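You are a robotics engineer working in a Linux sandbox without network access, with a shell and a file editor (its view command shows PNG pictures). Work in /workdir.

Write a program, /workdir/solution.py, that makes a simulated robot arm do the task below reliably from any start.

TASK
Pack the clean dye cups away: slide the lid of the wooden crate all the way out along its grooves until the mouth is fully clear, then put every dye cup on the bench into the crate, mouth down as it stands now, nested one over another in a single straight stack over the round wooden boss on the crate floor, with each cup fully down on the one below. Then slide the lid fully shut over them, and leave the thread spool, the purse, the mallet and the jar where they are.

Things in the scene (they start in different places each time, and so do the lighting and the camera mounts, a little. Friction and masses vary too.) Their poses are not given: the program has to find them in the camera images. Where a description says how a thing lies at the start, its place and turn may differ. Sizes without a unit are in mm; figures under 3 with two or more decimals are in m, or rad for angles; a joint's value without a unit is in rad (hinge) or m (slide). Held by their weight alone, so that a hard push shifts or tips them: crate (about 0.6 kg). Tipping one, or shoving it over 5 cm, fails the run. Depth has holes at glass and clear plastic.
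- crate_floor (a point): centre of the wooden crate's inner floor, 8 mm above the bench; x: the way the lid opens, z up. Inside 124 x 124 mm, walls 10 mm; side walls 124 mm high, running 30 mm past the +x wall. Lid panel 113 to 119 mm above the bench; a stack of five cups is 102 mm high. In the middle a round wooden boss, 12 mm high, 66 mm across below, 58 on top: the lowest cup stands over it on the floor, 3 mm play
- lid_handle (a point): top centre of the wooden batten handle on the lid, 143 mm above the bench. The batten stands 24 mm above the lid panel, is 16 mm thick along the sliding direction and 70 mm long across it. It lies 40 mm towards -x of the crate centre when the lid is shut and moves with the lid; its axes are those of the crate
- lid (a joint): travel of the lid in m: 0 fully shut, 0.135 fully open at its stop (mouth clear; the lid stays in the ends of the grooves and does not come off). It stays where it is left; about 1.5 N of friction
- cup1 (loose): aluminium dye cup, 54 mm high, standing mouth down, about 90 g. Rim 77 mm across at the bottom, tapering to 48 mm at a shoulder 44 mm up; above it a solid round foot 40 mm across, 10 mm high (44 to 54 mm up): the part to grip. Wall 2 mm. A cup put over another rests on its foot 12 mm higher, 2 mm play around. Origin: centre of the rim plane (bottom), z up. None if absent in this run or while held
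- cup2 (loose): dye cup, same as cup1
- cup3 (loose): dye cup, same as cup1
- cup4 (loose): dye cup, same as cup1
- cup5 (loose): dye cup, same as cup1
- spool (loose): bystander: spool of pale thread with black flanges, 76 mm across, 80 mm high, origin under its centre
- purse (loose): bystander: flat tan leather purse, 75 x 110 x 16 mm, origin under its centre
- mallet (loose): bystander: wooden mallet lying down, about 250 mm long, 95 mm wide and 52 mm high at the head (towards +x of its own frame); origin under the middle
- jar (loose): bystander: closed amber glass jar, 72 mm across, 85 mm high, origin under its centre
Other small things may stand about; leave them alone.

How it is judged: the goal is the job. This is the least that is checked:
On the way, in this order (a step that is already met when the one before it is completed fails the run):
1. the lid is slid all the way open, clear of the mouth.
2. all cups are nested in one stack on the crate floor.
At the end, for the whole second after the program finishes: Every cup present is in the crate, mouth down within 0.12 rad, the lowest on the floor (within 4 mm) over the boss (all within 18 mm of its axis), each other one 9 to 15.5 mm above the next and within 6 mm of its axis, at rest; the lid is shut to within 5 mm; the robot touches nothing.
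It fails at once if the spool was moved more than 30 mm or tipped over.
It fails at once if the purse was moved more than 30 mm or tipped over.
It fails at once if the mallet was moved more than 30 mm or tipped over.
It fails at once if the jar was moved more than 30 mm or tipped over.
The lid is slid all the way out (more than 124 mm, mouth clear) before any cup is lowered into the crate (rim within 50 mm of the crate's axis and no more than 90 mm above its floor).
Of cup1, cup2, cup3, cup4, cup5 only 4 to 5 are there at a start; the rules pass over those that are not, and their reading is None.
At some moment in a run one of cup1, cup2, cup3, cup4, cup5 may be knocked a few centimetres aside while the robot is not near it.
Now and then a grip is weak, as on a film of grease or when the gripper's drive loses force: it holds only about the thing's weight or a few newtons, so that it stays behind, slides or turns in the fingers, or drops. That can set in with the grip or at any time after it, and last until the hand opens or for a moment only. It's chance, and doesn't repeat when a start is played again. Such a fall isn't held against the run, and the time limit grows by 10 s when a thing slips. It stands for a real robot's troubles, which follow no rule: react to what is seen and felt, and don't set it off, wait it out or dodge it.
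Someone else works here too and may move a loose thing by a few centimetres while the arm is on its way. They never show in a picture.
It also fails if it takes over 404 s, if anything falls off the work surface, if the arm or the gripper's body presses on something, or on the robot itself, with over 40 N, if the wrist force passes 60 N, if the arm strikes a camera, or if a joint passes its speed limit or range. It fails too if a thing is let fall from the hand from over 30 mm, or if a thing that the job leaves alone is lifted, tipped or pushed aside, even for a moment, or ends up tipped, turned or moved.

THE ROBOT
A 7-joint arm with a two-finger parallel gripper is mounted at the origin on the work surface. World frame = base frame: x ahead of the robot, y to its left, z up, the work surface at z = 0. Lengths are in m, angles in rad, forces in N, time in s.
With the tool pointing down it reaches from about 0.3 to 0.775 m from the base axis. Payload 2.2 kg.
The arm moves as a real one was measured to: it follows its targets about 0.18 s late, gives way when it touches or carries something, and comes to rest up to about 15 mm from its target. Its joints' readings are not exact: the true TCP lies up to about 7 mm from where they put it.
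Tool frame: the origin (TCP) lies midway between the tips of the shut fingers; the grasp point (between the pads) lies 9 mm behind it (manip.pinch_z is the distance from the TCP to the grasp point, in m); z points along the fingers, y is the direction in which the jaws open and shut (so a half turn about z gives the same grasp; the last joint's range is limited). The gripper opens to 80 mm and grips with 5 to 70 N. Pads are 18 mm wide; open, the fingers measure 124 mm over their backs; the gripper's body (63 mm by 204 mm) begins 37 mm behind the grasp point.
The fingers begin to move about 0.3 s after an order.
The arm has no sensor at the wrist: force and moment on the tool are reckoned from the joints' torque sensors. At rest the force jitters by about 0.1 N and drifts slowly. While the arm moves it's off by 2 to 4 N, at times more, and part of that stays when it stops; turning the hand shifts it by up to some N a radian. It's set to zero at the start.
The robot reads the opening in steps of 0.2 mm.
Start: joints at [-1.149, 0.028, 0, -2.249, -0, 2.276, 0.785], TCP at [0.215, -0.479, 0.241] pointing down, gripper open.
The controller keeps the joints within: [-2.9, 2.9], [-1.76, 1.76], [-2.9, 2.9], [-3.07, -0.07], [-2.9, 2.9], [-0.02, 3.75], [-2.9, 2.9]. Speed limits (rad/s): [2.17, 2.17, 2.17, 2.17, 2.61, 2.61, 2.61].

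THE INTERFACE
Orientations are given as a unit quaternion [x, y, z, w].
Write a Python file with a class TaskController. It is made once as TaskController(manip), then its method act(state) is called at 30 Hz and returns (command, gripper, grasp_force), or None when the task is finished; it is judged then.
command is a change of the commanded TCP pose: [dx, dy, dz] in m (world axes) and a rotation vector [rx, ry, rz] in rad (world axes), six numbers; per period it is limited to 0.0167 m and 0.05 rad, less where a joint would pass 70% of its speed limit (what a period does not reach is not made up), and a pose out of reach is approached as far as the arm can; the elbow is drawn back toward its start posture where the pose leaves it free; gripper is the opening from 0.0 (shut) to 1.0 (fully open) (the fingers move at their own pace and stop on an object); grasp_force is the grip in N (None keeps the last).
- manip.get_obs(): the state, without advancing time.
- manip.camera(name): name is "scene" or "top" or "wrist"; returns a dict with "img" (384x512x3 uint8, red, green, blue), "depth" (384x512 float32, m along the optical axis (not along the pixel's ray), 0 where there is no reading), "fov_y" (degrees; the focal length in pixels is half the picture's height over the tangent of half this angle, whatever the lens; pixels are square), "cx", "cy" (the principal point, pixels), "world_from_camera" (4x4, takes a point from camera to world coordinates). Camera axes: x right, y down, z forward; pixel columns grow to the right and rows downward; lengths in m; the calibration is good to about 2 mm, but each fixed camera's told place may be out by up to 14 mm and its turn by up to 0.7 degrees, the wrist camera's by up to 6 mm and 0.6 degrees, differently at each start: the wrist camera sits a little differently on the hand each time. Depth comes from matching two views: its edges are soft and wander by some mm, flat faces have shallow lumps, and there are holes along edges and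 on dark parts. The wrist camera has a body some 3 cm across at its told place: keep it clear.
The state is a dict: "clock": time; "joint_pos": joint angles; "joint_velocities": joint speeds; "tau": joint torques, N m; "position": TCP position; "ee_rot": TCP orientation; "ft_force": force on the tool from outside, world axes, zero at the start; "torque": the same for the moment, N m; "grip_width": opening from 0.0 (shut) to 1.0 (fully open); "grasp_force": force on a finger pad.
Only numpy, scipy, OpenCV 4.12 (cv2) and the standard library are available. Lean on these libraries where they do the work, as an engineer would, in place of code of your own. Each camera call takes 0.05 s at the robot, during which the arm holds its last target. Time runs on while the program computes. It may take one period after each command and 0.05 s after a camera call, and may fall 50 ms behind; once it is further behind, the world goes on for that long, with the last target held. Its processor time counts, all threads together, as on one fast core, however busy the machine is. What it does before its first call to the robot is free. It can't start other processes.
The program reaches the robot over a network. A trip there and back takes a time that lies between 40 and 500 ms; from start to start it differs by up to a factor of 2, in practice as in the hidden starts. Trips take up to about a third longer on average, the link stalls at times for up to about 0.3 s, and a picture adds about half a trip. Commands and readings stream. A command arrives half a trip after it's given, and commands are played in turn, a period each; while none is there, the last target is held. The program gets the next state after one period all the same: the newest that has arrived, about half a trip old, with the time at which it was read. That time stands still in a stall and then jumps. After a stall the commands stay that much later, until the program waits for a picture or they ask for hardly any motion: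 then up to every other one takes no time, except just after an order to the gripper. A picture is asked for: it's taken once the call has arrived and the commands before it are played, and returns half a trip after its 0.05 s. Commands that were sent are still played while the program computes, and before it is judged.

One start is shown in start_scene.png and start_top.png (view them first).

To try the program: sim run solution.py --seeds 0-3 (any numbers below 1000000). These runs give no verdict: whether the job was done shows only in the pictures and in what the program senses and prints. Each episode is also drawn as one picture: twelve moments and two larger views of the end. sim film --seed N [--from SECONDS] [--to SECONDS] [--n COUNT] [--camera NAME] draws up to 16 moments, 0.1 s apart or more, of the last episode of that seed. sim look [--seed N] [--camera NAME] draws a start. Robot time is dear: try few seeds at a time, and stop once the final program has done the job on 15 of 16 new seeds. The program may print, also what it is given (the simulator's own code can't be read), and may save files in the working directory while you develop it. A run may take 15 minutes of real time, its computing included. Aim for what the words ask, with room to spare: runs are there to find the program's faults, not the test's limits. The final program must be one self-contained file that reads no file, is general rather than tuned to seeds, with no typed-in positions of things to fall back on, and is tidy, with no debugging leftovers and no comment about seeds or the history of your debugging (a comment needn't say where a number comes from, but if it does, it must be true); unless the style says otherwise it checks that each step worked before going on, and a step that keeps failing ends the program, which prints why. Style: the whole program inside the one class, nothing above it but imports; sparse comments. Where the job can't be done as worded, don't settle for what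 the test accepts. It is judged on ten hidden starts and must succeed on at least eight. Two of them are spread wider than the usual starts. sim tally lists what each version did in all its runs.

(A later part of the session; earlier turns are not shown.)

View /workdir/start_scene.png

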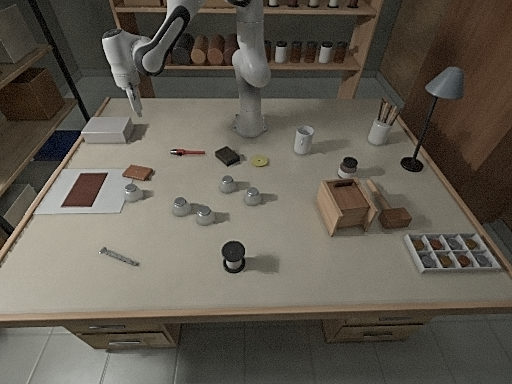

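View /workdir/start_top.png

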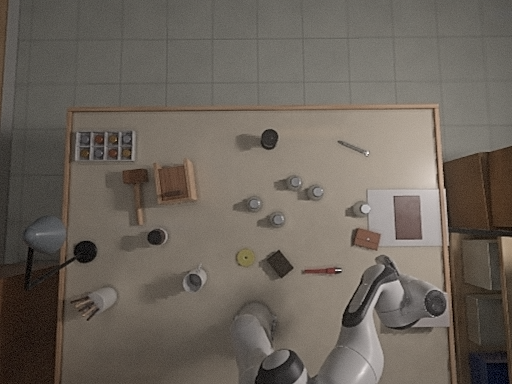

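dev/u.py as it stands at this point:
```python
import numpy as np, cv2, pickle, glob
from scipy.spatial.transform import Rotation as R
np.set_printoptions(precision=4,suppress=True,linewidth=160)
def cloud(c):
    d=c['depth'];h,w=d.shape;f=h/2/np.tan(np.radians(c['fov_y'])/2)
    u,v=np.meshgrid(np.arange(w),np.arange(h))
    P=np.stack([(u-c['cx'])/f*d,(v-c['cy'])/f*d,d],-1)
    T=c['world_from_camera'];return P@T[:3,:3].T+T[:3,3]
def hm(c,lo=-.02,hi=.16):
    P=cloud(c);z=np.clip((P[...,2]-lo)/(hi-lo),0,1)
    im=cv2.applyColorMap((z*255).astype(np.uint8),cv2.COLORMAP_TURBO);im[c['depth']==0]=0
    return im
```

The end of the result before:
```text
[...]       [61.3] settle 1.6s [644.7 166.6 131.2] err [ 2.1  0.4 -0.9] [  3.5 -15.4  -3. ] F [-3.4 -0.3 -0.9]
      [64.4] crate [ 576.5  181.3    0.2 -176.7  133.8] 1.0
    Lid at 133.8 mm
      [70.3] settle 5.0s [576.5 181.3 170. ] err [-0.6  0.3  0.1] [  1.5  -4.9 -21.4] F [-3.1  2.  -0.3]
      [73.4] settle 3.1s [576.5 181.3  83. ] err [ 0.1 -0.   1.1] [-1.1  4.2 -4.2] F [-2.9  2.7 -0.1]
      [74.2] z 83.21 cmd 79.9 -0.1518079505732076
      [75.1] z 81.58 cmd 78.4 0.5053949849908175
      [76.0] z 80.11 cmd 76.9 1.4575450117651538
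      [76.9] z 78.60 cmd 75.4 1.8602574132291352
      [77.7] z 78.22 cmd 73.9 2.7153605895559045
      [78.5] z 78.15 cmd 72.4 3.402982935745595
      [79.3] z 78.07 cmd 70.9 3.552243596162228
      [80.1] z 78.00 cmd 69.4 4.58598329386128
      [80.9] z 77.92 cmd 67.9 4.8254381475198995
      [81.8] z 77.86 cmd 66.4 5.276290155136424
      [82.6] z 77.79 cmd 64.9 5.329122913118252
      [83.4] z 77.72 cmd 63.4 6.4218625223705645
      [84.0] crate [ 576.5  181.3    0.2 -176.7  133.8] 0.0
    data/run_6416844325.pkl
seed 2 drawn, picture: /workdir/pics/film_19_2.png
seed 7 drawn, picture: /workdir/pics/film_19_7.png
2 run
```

```bash
cd /workdir/dev; cat > v6.py <<'E'
from u import *
import sys
log,pics=pickle.load(open(sys.argv[1],'rb'))
a,b,k=map(float,sys.argv[2:5])
for st,p,o,rise in log[::int(k)]:
    if a<=st['clock']<=b: print(round(st['clock'],2),((st['position']+[0,0,rise])*1000).round(1),((st['position']-p)*1000).round(1),st['ft_force'].round(1),round(st['grip_width']*80,1),round(st['grasp_force'],1),round(o*80))
E
python3 v6.py ../data/run_6416844325.pkl 38.5 46 3;python3 v6.py ../data/run_6416844325.pkl 59 63 3; python3 -c "
import pickle,numpy as np
for f in ('6416844325','6416897423'):
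    log,p=pickle.load(open('../data/run_%s.pkl'%f,'rb'));s=max(log,key=lambda l:np.linalg.norm(l[0]['ft_force']))[0];print(s['clock'],s['ft_force'])"; sim film --seed 7 --from 39 --to 46 --n 12
```

```text
38.51 [508.4 188.8 133.7] [-6.3 -3.5  4.8] [-2.3  2.2  0.6] 0.5 0.0 0
38.61 [508.4 188.8 133.7] [-6.3 -3.5  4.8] [-2.3  2.3  0.4] 0.5 0.0 0
38.7 [508.4 188.8 133.7] [-6.3 -3.5  4.8] [-2.3  2.4  0.6] 0.5 0.0 0
38.81 [508.6 188.9 133.5] [-6.1 -3.4  4.6] [-2.3  1.5  1.5] 0.5 0.0 0
38.91 [508.8 189.1 132.6] [-5.9 -3.1  3.7] [-1.8  2.9  1.3] 0.5 0.0 0
39.01 [508.8 189.2 131.6] [-5.8 -3.   2.7] [-1.   2.7  0.3] 0.5 0.0 0
39.11 [508.8 189.2 131.1] [-5.8 -3.   2.2] [-0.9  2.5  0.1] 0.5 0.0 0
39.2 [508.8 189.2 130.9] [-5.8 -3.   2.1] [-1.1  2.3  0.5] 0.5 0.0 0
39.31 [508.9 189.3 131. ] [-6.3 -2.9  2.1] [-1.2  2.3  0.3] 0.5 0.0 0
39.41 [508.9 189.3 131. ] [-7.7 -2.7  2.1] [-1.2  2.3  0.3] 0.5 0.0 0
39.51 [508.9 189.3 131. ] [-10.1  -2.2   2.1] [-1.3  2.3  0.4] 0.5 0.0 0
39.61 [508.9 189.3 131. ] [-13.2  -1.7   2.1] [-1.2  2.3  0.5] 0.5 0.0 0
39.71 [508.9 189.3 131. ] [-17.1  -1.    2.1] [-1.4  2.4  0.6] 0.5 0.0 0
39.81 [509.  189.3 131.1] [-21.5  -0.2   2.2] [-1.6  2.3  0.7] 0.5 0.0 0
39.91 [509.6 189.5 131.3] [-26.    0.9   2.4] [-3.   2.   0.7] 0.5 0.0 0
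40.0 [511.  189.5 131.6] [-30.2   1.8   2.7] [-3.6  2.5  0.6] 0.5 0.0 0
40.11 [513.6 189.1 131.8] [-33.5   2.6   2.9] [-1.6  1.9 -0.4] 0.5 0.0 0
40.2 [516.7 188.7 131.9] [-36.8   3.2   2.9] [-1.9  2.4  1.5] 0.5 0.0 0
40.31 [521.1 188.  131.9] [-38.9   3.7   2.9] [-6.   0.7 -0.2] 0.5 0.9 0
40.41 [525.  187.2 131.9] [-41.8   4.1   2.9] [-4.2  1.   1.3] 0.5 0.9 0
40.51 [529.1 186.4 131.9] [-44.4   4.5   2.9] [-5.9  0.1 -0.5] 0.5 0.9 0
40.61 [534.  185.4 131.9] [-46.4   4.7   2.9] [-4.1  1.   0.2] 0.5 0.9 0
40.71 [539.6 184.3 132. ] [-47.5   4.8   2.9] [-5.5  2.5 -0.3] 0.5 0.9 0
40.8 [545.2 183.2 132. ] [-48.6   4.9   3. ] [-5.7  1.   0.4] 0.5 0.9 0
40.91 [552.1 181.8 132.1] [-48.    4.6   3. ] [-6.2  0.9  0.9] 0.5 1.0 0
41.01 [558.7 180.5 132.1] [-47.5   4.4   3. ] [-5.   1.4 -0.9] 0.5 1.0 0
41.11 [565.4 179.2 132.1] [-46.6   4.    3. ] [-5.5 -1.   3.3] 0.5 1.0 0
41.21 [572.1 178.  132.2] [-45.1   3.8   3.1] [-4.   0.1  2.1] 0.5 0.9 0
41.31 [578.8 177.  132.2] [-43.1   3.6   3.1] [-5.5  1.5  1.9] 0.5 0.9 0
41.41 [585.4 176.  132.2] [-40.6   3.3   3.1] [-5.5 -0.6  2. ] 0.5 0.9 0
41.51 [591.7 174.9 132.3] [-37.7   2.9   3.1] [-6.5  2.   1.9] 0.5 0.9 0
41.61 [597.8 173.9 132.3] [-34.2   2.3   3.2] [-6.5  2.9  2.8] 0.5 0.9 0
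41.71 [603.5 172.9 132.3] [-30.3   1.6   3.2] [-4.6  0.4 -0.3] 0.5 0.9 0
41.81 [608.8 172.  132.4] [-25.9   0.8   3.2] [-3.2  0.6  0.6] 0.5 0.9 0
41.91 [613.5 171.1 132.4] [-21.2  -0.    3.2] [-4.2  0.2  0.2] 0.5 0.9 0
42.01 [617.7 170.4 132.4] [-17.   -0.8   3.2] [-5.7  0.6 -0.8] 0.5 0.9 0
42.11 [621.2 169.7 132.4] [-13.5  -1.4   3.2] [-5.2 -0.7  0.8] 0.5 0.8 0
42.21 [623.9 169.2 132.4] [-10.8  -1.9   3.2] [-4.3  0.4  0.1] 0.5 0.8 0
42.31 [625.8 169.  132.3] [-8.9 -2.1  3.1] [-5.4 -0.6  0.9] 0.5 0.8 0
42.41 [626.8 169.  132.1] [-7.8 -2.2  2.9] [-6.6 -0.6  0.4] 0.5 0.8 0
42.5 [627.3 169.1 131.9] [-7.4 -2.   2.7] [-6.5 -0.3  0.5] 0.5 0.8 0
42.6 [627.5 169.1 131.8] [-7.2 -2.   2.7] [-6.2 -0.4  1. ] 0.5 0.8 0
42.71 [627.5 169.1 131.8] [-7.9 -1.8  2.7] [-6.4 -0.5  0.7] 0.5 0.8 0
42.81 [627.5 169.1 131.8] [-9.8 -1.4  2.8] [-6.4 -0.5  0.7] 0.5 0.8 0
42.9 [627.5 169.1 131.8] [-12.3  -0.7   2.9] [-6.5 -0.5  0.7] 0.5 0.8 0
43.01 [627.5 169.1 131.8] [-15.1  -0.1   3. ] [-6.6 -0.5  0.8] 0.5 0.8 0
43.11 [627.5 169.1 131.8] [-17.7   0.6   3.1] [-6.4 -0.4  0.8] 0.5 0.8 0
43.21 [627.7 169.1 131.8] [-19.4   1.    3.2] [-6.8  0.5  0.7] 0.5 0.8 0
43.31 [628.5 168.9 131.8] [-19.4   1.    3.2] [-7.1 -0.1  0.7] 0.5 0.8 0
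43.36 [629.2 168.8 131.8] [-18.7   0.8   3.2] [-7.8  1.1  0.9] 0.5 0.8 0
43.36 [629.2 168.8 131.8] [-18.7   0.8   3.2] [-7.8  1.1  0.9] 0.5 0.8 0
43.61 [634.9 167.6 131.9] [-12.9  -0.4   3.3] [-7.  3. -2.] 0.5 0.8 0
43.71 [637.3 167.1 131.8] [-10.5  -0.8   3.3] [-3.6  3.4 -0.8] 0.5 0.8 0
43.81 [638.8 166.8 131.8] [-9.  -1.1  3.3] [-3.9  2.2  0.3] 0.5 0.8 0
43.91 [639.6 166.7 131.9] [-8.3 -1.3  3.3] [-5.   1.1  0.4] 0.5 0.8 0
44.01 [640.2 166.6 131.9] [-7.7 -1.4  3.3] [-4.5  1.8  0.2] 0.5 0.8 0
44.11 [640.7 166.5 131.9] [-7.2 -1.5  3.3] [-4.6  1.9  1.2] 0.5 0.8 0
44.21 [641.  166.4 131.9] [-6.9 -1.5  3.3] [-4.1  1.9  1.3] 0.5 0.8 0
44.31 [641.1 166.4 131.9] [-5.5 -1.8  3.3] [-3.6  1.6  1.4] 0.5 0.8 0
44.41 [641.1 166.4 131.9] [-1.3 -2.6  3.3] [-3.8  1.5  1.7] 0.5 0.8 0
44.51 [641.1 166.4 131.9] [ 1.2 -3.   3.3] [-3.6  1.6  1.6] 0.5 0.8 0
44.61 [641.2 166.4 131.9] [ 1.2 -3.  -1.4] [-3.8  1.6  1.6] 0.5 0.8 0
44.71 [641.2 166.4 131.9] [  1.2  -3.  -12.5] [-3.9  1.6  1.4] 0.5 0.8 0
44.8 [641.2 166.4 131.9] [  1.2  -3.  -25.1] [-3.8  1.6  1.5] 0.5 0.8 0
44.9 [641.1 166.4 131.9] [  1.2  -3.  -34.5] [-3.5  1.   1.2] 0.5 0.6 0
45.01 [641.  166.7 131.8] [  1.3  -2.7 -37.4] [-2.3  0.9 -0.3] 0.5 0.0 0
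45.1 [640.9 167.2 131.8] [  4.6  -2.6 -44.8] [-3.1  0.9 -0.3] 0.5 0.0 0
45.2 [641.  167.6 132.8] [ 11.   -2.8 -57.6] [-2.9  0.4 -2.8] 0.5 0.0 0
45.3 [641.4 167.7 138.6] [ 19.4  -3.5 -69.4] [-1.5  1.7 -1.7] 0.5 0.0 0
45.41 [641.9 167.8 150.3] [ 28.4  -4.3 -76.3] [-1.6  3.  -0.2] 0.5 0.0 0
45.51 [642.  167.8 161. ] [ 36.   -5.1 -82.3] [-1.4  2.2 -1. ] 0.5 0.0 0
45.6 [641.4 167.9 168.1] [ 40.9  -5.5 -87.3] [-0.3  0.7 -0.5] 0.5 0.0 0
45.71 [640.  168.6 176.6] [ 41.7  -5.1 -83.4] [-1.8  2.  -1.4] 0.5 0.0 0
45.81 [637.8 169.8 188.8] [ 39.4  -3.9 -71.2] [-0.9  0.3 -0.4] 0.5 0.0 0
45.91 [633.7 171.3 206. ] [ 35.4  -2.4 -54. ] [-1.2  0.3 -1.8] 0.5 0.0 0
59.01 [626.8 168.9 131.2] [-10.2   0.8   2.7] [-2.9  2.2  0.1] 0.5 0.0 0
59.11 [626.8 169.  131.2] [-10.2   0.8   2.7] [-2.9  2.2  0.2] 0.5 0.0 0
59.21 [626.8 169.  131.2] [-10.2   0.8   2.7] [-2.9  2.1  0.3] 0.5 0.0 0
59.31 [627.  169.  131.2] [-10.1   0.8   2.7] [-3.4  2.3  0.3] 0.5 0.0 0
59.41 [627.9 169.3 131.4] [-9.1  1.1  2.9] [-2.4  2.3  1.2] 0.5 0.0 0
59.51 [628.8 169.5 131.4] [-8.3  1.3  2.9] [-2.5  2.5  0.8] 0.5 0.0 0
59.61 [629.2 169.6 131.2] [-7.8  1.4  2.7] [-2.5  2.6  1.7] 0.5 0.0 0
59.71 [629.4 169.6 131. ] [-7.7  1.5  2.5] [-2.   1.9  1.2] 0.5 0.0 0
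59.81 [629.4 169.7 130.9] [-7.9  1.6  2.4] [-2.1  1.9  1.4] 0.5 0.0 0
59.91 [629.5 169.7 131. ] [-9.3  1.9  2.4] [-2.2  1.6  1.4] 0.5 0.0 0
60.01 [629.5 169.7 131. ] [-11.5   2.3   2.4] [-2.1  1.8  1.3] 0.5 0.0 0
60.11 [629.5 169.7 131. ] [-14.2   2.9   2.4] [-1.9  1.7  1.4] 0.5 0.0 0
60.21 [629.5 169.7 131. ] [-17.1   3.5   2.4] [-1.9  1.6  1.3] 0.5 0.0 0
60.31 [629.6 169.7 131. ] [-19.6   4.    2.4] [-1.8  1.5  1.6] 0.5 0.0 0
60.41 [630.3 169.6 131.2] [-20.9   4.3   2.5] [-2.9  2.8  1.4] 0.5 0.0 0
60.51 [631.9 169.4 131.4] [-20.4   4.3   2.6] [-3.8  1.2 -0.9] 0.5 0.0 0
60.61 [634.3 169.  131.5] [-18.    3.9   2.7] [-2.7  1.8 -1.1] 0.5 0.0 0
60.71 [637.3 168.5 131.5] [-15.    3.4   2.7] [-4.   1.1 -0.9] 0.5 0.0 0
60.81 [640.4 167.9 131.2] [-11.9   2.8   2.5] [-2.7  0.7 -1.1] 0.5 0.0 0
60.91 [643.1 167.3 130.9] [-9.3  2.2  2.2] [-1.6  3.4  0.5] 0.5 0.0 0
61.01 [645.  166.9 130.6] [-7.3  1.8  1.9] [-2.7  0.1  0. ] 0.5 0.0 0
61.11 [646.1 166.9 130.4] [-6.2  1.8  1.7] [-2.6 -0.1 -0.1] 0.5 0.0 0
61.21 [646.6 167.  130.3] [-5.7  1.9  1.6] [-3.9  0.1 -1. ] 0.5 0.0 0
61.31 [646.8 167.  130.3] [-5.5  1.9  1.6] [-3.4 -0.4 -0.9] 0.5 0.0 0
61.41 [646.9 167.  130.4] [-3.   1.5  1.6] [-3.2  0.  -0.4] 0.5 0.0 0
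61.51 [646.9 167.  130.4] [1.2 0.7 1.7] [-3.3 -0.  -0.5] 0.5 0.0 0
61.61 [646.9 167.  130.5] [2.5 0.5 1.1] [-3.1  0.  -0.9] 0.5 0.0 0
61.71 [646.9 167.  130.5] [ 2.5  0.5 -6.2] [-3.1  0.1 -0.8] 0.5 0.0 0
61.81 [646.9 167.  130.5] [  2.5   0.5 -18.3] [-3.1 -0.  -1. ] 0.5 0.0 0
61.91 [646.9 167.  130.4] [  2.5   0.5 -30.4] [-3.1 -0.  -0.7] 0.5 0.0 0
62.01 [646.9 167.  130.4] [  2.5   0.5 -37.7] [-3.   0.1 -0.9] 0.5 0.0 0
62.1 [646.9 167.  130.5] [  3.4   0.3 -40.4] [-2.9  0.  -0.7] 0.5 0.0 0
62.2 [646.9 167.  130.7] [  7.9  -0.5 -50. ] [-2.9  0.4 -0.7] 0.5 0.0 0
62.31 [646.5 166.9 135. ] [ 14.7  -2.  -61.2] [-2.8  0.9 -3.4] 0.5 0.0 0
62.4 [646.4 166.8 143.6] [ 22.9  -3.6 -70.8] [-2.7  1.7 -1.6] 0.5 0.0 0
62.51 [646.4 166.7 156.5] [ 31.3  -5.2 -76.1] [-1.6  0.5 -1. ] 0.5 0.0 0
62.6 [646.  166.6 165. ] [ 38.1  -6.6 -83. ] [-2.1  2.7 -0.6] 0.5 0.0 0
62.71 [645.  166.6 172.7] [ 41.6  -7.4 -85.2] [-1.9  0.6 -1. ] 0.5 0.0 0
62.81 [643.  167.7 182.2] [ 40.5  -6.6 -77.8] [-4.1 -0.8 -1. ] 0.5 0.0 0
62.91 [639.6 169.8 196.9] [ 37.2  -4.5 -63.1] [-2.  -0.3 -0.6] 0.5 0.0 0
50.9083 [-9.36815563 -1.35985783 24.32945382]
9.3333 [-9.5396153  -7.61803985 46.25729811]
picture: /workdir/dev/pics/part_0_7.png
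```

```bash
cd /workdir/dev; python3 v6.py ../data/run_6416844325.pkl 47.3 52 3;python3 v6.py ../data/run_6416897423.pkl 7.3 10.5 3;  python3 v6.py ../data/run_6416897423.pkl 38 43.5 4
```

View /workdir/dev/pics/part_0_7.png

```text
47.61 [605.2 173.8 259.9] [6.1 0.2 2.2] [-1.6  0.9 -1.5] 0.5 0.0 0
47.71 [605.2 173.7 259.9] [ 2.8  0.6 12.9] [-1.3  1.  -1.4] 0.5 0.0 0
47.81 [605.2 173.8 259.9] [-2.4  1.4 29.6] [-1.5  1.  -1.5] 0.5 0.0 0
47.91 [605.2 173.7 259.9] [-8.6  2.2 49.3] [-1.4  1.1 -1.5] 0.5 0.0 0
48.01 [605.2 173.8 260. ] [-14.7   3.1  69. ] [-1.6  1.1 -1.5] 0.5 0.0 0
48.11 [604.9 173.7 259.6] [-20.2   3.7  85.4] [-1.5  2.3 -1.3] 0.5 0.0 0
48.21 [604.  173.4 256.8] [-24.4   3.9  93.3] [-3.   2.   0.1] 0.5 0.0 0
48.31 [605.1 173.7 248.1] [-24.1   4.3  87.1] [-3.4  2.2  1.7] 0.5 0.0 0
48.41 [608.6 173.8 232.3] [-21.2   4.5  73.4] [-3.8 -0.3  2.8] 0.5 0.0 0
48.5 [612.5 173.2 213. ] [-18.5   4.1  58.5] [-3.9  2.5 -0.4] 0.5 0.0 0
48.61 [616.4 171.6 188.6] [-16.3   2.8  40.4] [-1.5  0.8  1.1] 0.5 0.0 0
48.71 [618.7 170.1 169.9] [-16.2   1.7  29.3] [-2.   1.7  2. ] 0.5 0.0 0
48.81 [620.2 169.3 159. ] [-17.1   1.3  27.1] [-2.1  0.2  0.9] 0.5 0.0 0
48.91 [621.5 169.3 155.8] [-18.3   1.8  33.3] [-2.1  0.8  0.8] 0.5 0.0 0
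49.01 [622.6 169.5 155.8] [-19.9   2.5  42.8] [-2.1  1.8  1.1] 0.5 0.0 0
49.11 [623.6 169.6 154.6] [-21.4   3.   50.9] [-3.2  0.9  0.5] 0.5 0.0 0
49.21 [624.9 169.2 150.1] [-22.6   3.1  55.1] [-1.6  2.3  0.5] 0.5 0.0 0
49.31 [626.5 168.7 142.5] [-23.1   2.9  55.2] [-1.9  1.5  1.2] 0.5 0.0 0
49.41 [628.5 168.  132.9] [-22.8   2.6  51.9] [-1.6  0.7  0.1] 0.5 0.0 0
49.51 [630.9 167.4 122.7] [-21.7   2.2  46.1] [-3.   0.4 -0.2] 0.5 0.0 0
49.61 [635.9 166.4 119. ] [-17.2   1.3  44.5] [-4.7  2.7  6.8] 0.5 3.0 0
49.71 [638.3 166.4 118.7] [-14.9   1.3  44.4] [-7.9  0.5 16.1] 0.5 8.4 0
49.81 [639.8 166.5 118.7] [-13.4   1.4  44.4] [-6.5 -0.4 18.3] 0.5 8.7 0
49.91 [641.4 166.6 118.8] [-11.8   1.5  44.4] [-9.  -1.2 20.8] 0.5 10.2 0
50.01 [643.3 166.3 119. ] [-9.9  1.2 44.7] [-9.9 -2.7 22.8] 0.5 11.0 0
50.11 [645.1 166.  119.2] [-8.1  0.9 44.9] [-10.4  -2.1  22.6] 0.5 11.3 0
50.21 [646.4 165.8 119.4] [-6.8  0.7 45.1] [-9.2 -3.3 23. ] 0.5 11.4 0
50.3 [647.1 165.7 119.5] [-6.1  0.6 45.2] [-9.2 -1.3 23.7] 0.5 11.4 0
50.41 [647.5 165.6 119.6] [-5.6  0.5 45.3] [-8.6 -1.9 24.4] 0.5 11.4 0
50.51 [647.8 165.6 119.6] [-5.4  0.4 45.3] [-8.9 -1.4 24.3] 0.5 11.4 0
50.61 [647.9 165.5 119.7] [-4.3  0.2 43. ] [-9.1 -1.6 24.2] 0.5 11.4 0
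50.71 [647.9 165.5 119.7] [-1.6 -0.4 37.1] [-9.3 -1.5 24.4] 0.5 11.4 0
50.81 [647.9 165.5 119.7] [ 2.1 -1.1 29. ] [-9.4 -1.4 24.2] 0.5 11.4 0
50.91 [647.9 165.5 119.7] [ 6.1 -1.9 20.1] [-9.4 -1.4 24.3] 0.5 11.4 0
51.01 [647.9 165.5 119.7] [ 9.7 -2.7 12. ] [-9.4 -1.4 24.1] 0.5 11.4 0
51.11 [648.  165.5 119.7] [12.4 -3.2  6.1] [-9.2 -1.4 23.8] 0.5 11.1 0
51.21 [648.  165.6 119.8] [13.5 -3.4  3.9] [-8.9 -1.4 22.3] 0.5 10.3 0
51.31 [648.1 165.6 120. ] [13.6 -3.4  4.2] [-8.4 -1.7 18.1] 0.5 8.1 0
51.41 [647.9 165.6 120.3] [13.4 -3.4  4.4] [-7.5 -1.1 12.8] 0.5 5.8 0
51.51 [646.5 166.1 120.2] [12.  -2.9  4.3] [-5.   1.   6.4] 0.5 2.7 0
51.61 [644.8 167.5 119.3] [10.3 -1.5  3.4] [-0.8  0.2  3.2] 0.5 0.5 0
51.7 [644.7 167.5 119.3] [10.2 -1.4  3.4] [-0.1  0.8  5. ] 0.5 1.6 0
51.81 [644.7 167.5 119.3] [10.2 -1.5  3.4] [-0.4  0.8  4.8] 0.5 1.4 0
51.91 [644.7 167.5 119.3] [10.2 -1.4  3.4] [-0.3  0.7  4.9] 0.5 1.3 0
7.4 [634.1 280.2 251.8] [-0.3 -2.  -1.2] [-1.   1.   0.7] 0.5 0.0 0
7.51 [634.1 280.1 251.8] [ 1.9 -2.3  9.7] [-1.1  1.   0.3] 0.5 0.0 0
7.61 [634.1 280.1 251.8] [ 5.1 -2.7 26.5] [-1.1  0.9  0.6] 0.5 0.0 0
7.71 [634.2 280.  251.8] [ 8.8 -3.2 45.5] [-1.2  0.7  0.2] 0.5 0.0 0
7.81 [634.2 280.  251.8] [12.3 -3.7 63.4] [-1.2  0.8  0.1] 0.5 0.0 0
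7.91 [634.2 280.  251.6] [14.8 -4.1 76.4] [-0.9  0.2  0.2] 0.5 0.0 0
8.0 [633.8 280.2 249.6] [15.4 -4.  79.6] [ 0.7 -0.5  1.8] 0.5 0.0 0
8.1 [632.5 281.3 240.6] [14.4 -2.9 72.1] [ 0.3 -0.4  2.6] 0.5 0.0 0
8.2 [630.1 283.1 224. ] [12.8 -1.4 59.7] [1.2 1.6 0. ] 0.5 0.0 0
8.31 [626.6 284.8 201.6] [10.6  0.  43.6] [ 0.8  0.7 -1.9] 0.5 0.0 0
8.41 [623.5 285.6 182.9] [ 9.   0.5 32.8] [ 2.   0.8 -0.8] 0.5 0.0 0
8.51 [621.4 285.7 171. ] [ 8.6  0.2 29.9] [ 0.1  0.5 -1.2] 0.5 0.0 0
8.6 [620.6 285.4 166.9] [ 9.8 -0.6 35.3] [-0.2 -0.1 -1.3] 0.5 0.0 0
8.7 [620.6 285.3 165.6] [11.6 -1.2 43.6] [-0.5 -0.1 -0. ] 0.5 0.0 0
8.81 [619.9 285.2 163. ] [12.6 -1.7 49.9] [ 2.1 -1.7  0.8] 0.5 0.0 0
8.9 [618.4 285.3 158.4] [12.7 -2.  53.3] [2.6 0.6 0.3] 0.5 0.0 0
9.01 [616.2 285.6 150.1] [11.7 -2.  51.3] [-0.   0.2  1.3] 0.5 0.0 0
9.11 [614.  286.1 140.4] [10.4 -1.7 45.7] [-0.2  1.7  0.6] 0.5 0.0 0
9.21 [612.  286.6 130. ] [ 8.7 -1.3 36.8] [-0.4 -0.1 -0.7] 0.5 0.0 0
9.31 [610.1 287.  119.9] [ 6.8 -0.9 26.8] [-0.3  0.8 -0.1] 0.5 0.0 0
9.41 [611.4 286.9 117.8] [ 8.1 -1.  24.7] [-3.6 -2.6 12.5] 0.5 6.1 0
9.51 [612.2 286.7 117.8] [ 8.8 -1.2 24.6] [-3.6 -3.3 13.9] 0.5 6.5 0
9.6 [612.9 286.5 117.7] [ 9.5 -1.4 24.6] [-4.3 -3.1 15.6] 0.5 7.3 0
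9.71 [613.5 286.3 117.7] [10.2 -1.5 24.6] [-3.4 -2.7 16.4] 0.5 7.4 0
9.81 [613.8 286.3 117.7] [10.4 -1.6 24.6] [-3.9 -2.3 16.2] 0.5 7.4 0
9.91 [613.8 286.3 117.8] [10.5 -1.6 24.6] [-3.7 -2.7 15.3] 0.5 7.4 0
10.0 [613.8 286.3 117.8] [10.3 -1.5 22.4] [-3.7 -2.7 15.4] 0.5 7.4 0
10.11 [613.8 286.3 117.8] [ 9.8 -1.3 16.4] [-3.7 -2.6 15.2] 0.5 7.4 0
10.2 [613.8 286.3 117.8] [ 9.1 -0.9  8.1] [-3.7 -2.7 15.3] 0.5 7.4 0
10.31 [613.8 286.3 117.8] [ 8.2 -0.6 -1.5] [-3.6 -2.7 15.2] 0.5 7.4 0
10.41 [613.8 286.2 117.8] [  7.4  -0.2 -11.1] [-3.3 -2.6 14.7] 0.5 7.1 0
10.5 [613.9 286.3 117.9] [  6.7   0.2 -19.4] [-2.7 -2.2 11.9] 0.5 5.9 0
38.13 [550.4 301.7 132. ] [-30.6   2.9   2.3] [ 0.2  0.6 -1.4] 0.5 0.0 0
38.27 [554.4 300.4 132.5] [-34.9   3.8   2.9] [-0.7 -0.2  0.9] 0.5 0.0 0
38.4 [559.7 298.8 132.6] [-38.2   4.4   2.9] [-3.3  0.8  0.5] 0.5 0.8 0
38.53 [564.9 297.5 132.6] [-41.8   5.4   2.9] [-3.   1.5 -0.3] 0.5 0.9 0
38.66 [571.  295.8 132.7] [-44.8   6.1   2.9] [-2.8  2.7  0.3] 0.5 0.9 0
38.8 [579.1 293.6 132.7] [-45.5   6.2   3. ] [-1.5  3.4  0.3] 0.5 0.9 0
38.93 [587.5 291.3 132.8] [-45.6   6.2   3. ] [-2.1  1.7 -0.5] 0.5 1.0 0
39.07 [596.2 289.  132.8] [-44.9   5.9   3.1] [-3.4  1.8 -0.4] 0.5 1.0 0
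39.2 [605.1 286.6 132.9] [-43.4   5.5   3.1] [-2.9  0.8  0.1] 0.5 1.0 0
39.33 [613.9 284.2 133. ] [-41.    4.8   3.1] [-3.4 -1.1 -0.5] 0.5 1.0 0
39.47 [622.4 281.9 133. ] [-37.8   3.9   3.2] [-1.9  1.2 -1.5] 0.5 0.9 0
39.6 [630.6 279.7 133. ] [-33.7   2.8   3.2] [-2.8  1.2  0.5] 0.5 0.9 0
39.73 [638.1 277.7 133.1] [-28.7   1.4   3.2] [-2.9 -0.4  0.8] 0.5 0.9 0
39.86 [644.5 276.  133.1] [-23.3  -0.1   3.3] [-3.4  3.7 -1.4] 0.5 0.9 0
40.0 [650.6 274.4 133.1] [-17.1  -1.7   3.3] [-3.6 -0.5  1.2] 0.5 0.9 0
40.12 [655.  273.2 133.2] [-12.7  -2.8   3.3] [-2.6 -0.   0.5] 0.5 0.8 0
40.27 [658.5 272.3 133.1] [-9.2 -3.8  3.3] [-1.6 -1.5  2. ] 0.5 0.8 0
40.4 [660.3 271.9 133.1] [-7.5 -4.2  3.3] [-0.5 -0.1  0.1] 0.5 0.8 0
40.53 [660.8 271.8 133.1] [-6.9 -4.3  3.3] [-2.2  0.2 -0.2] 0.5 0.8 0
40.67 [660.9 271.8 133.1] [-7.5 -4.1  3.3] [-2.5  0.4  0.3] 0.5 0.7 0
40.8 [660.9 271.9 133. ] [-10.1  -3.5   3.7] [-2.6  0.7  0. ] 0.5 0.7 0
40.93 [660.9 271.9 133. ] [-13.7  -2.8   4.3] [-2.7  0.7  0. ] 0.5 0.7 0
41.07 [660.9 271.9 133. ] [-17.2  -2.1   4.9] [-2.7  0.5 -0. ] 0.5 0.8 0
41.19 [661.3 271.7 133. ] [-19.4  -1.7   5.3] [-3.1  0.3  0.5] 0.5 0.8 0
41.33 [663.1 271.2 133. ] [-18.3  -2.    5.4] [-2.8  0.6  0.3] 0.5 0.8 0
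41.47 [666.1 270.4 133. ] [-15.3  -2.9   5.4] [-2.9  0.1  0.5] 0.5 0.8 0
41.6 [669.6 269.6 132.8] [-11.8  -3.7   5.2] [-2.6  1.2  0.1] 0.5 0.8 0
41.73 [672.5 269.2 132.4] [-8.9 -4.1  4.7] [-3.7  0.5  1.7] 0.5 0.8 0
41.87 [674.1 269.2 131.7] [-7.3 -4.1  4.1] [-3.7 -0.5  0.8] 0.5 0.9 0
42.0 [674.2 269.4 131.6] [-7.2 -3.9  3.9] [-4.6  0.3  0.9] 0.5 0.9 0
42.12 [674.2 269.4 131.6] [-4.8 -4.6  3.9] [-4.4  0.3  1.4] 0.5 0.9 0
42.27 [674.2 269.4 131.6] [ 0.2 -5.9  3.9] [-4.5  0.2  1.3] 0.5 0.9 0
42.4 [674.2 269.3 131.6] [ 0.5 -6.  -0.8] [-4.5  0.3  1.5] 0.5 0.9 0
42.53 [674.2 269.4 131.6] [  0.5  -6.  -16.1] [-4.3  0.2  1.6] 0.5 0.9 0
42.66 [673.9 270.  131.3] [  0.2  -5.3 -31.6] [-0.9 -0.1  0.8] 0.5 0.0 0
42.8 [672.9 271.8 130.6] [ -0.5  -3.5 -37.6] [-2.1  0.9 -0.4] 0.5 0.0 0
42.93 [673.  272.6 131.2] [  4.6  -3.4 -48.5] [-2.7 -0.6 -1.3] 0.5 0.0 0
43.06 [674.5 273.2 138.3] [ 15.7  -3.9 -63. ] [-0.2  0.  -1.2] 0.5 0.0 0
43.2 [675.7 273.3 154. ] [ 27.9  -5.1 -72.3] [-0.3  0.8 -1.8] 0.5 0.0 0
43.33 [674.7 273.2 165.8] [ 36.5  -6.3 -82.1] [ 0.8  1.1 -0.2] 0.5 0.0 0
43.47 [669.7 274.  174.9] [ 36.6  -6.2 -84.5] [0.5 2.4 1.5] 0.5 0.0 0
```

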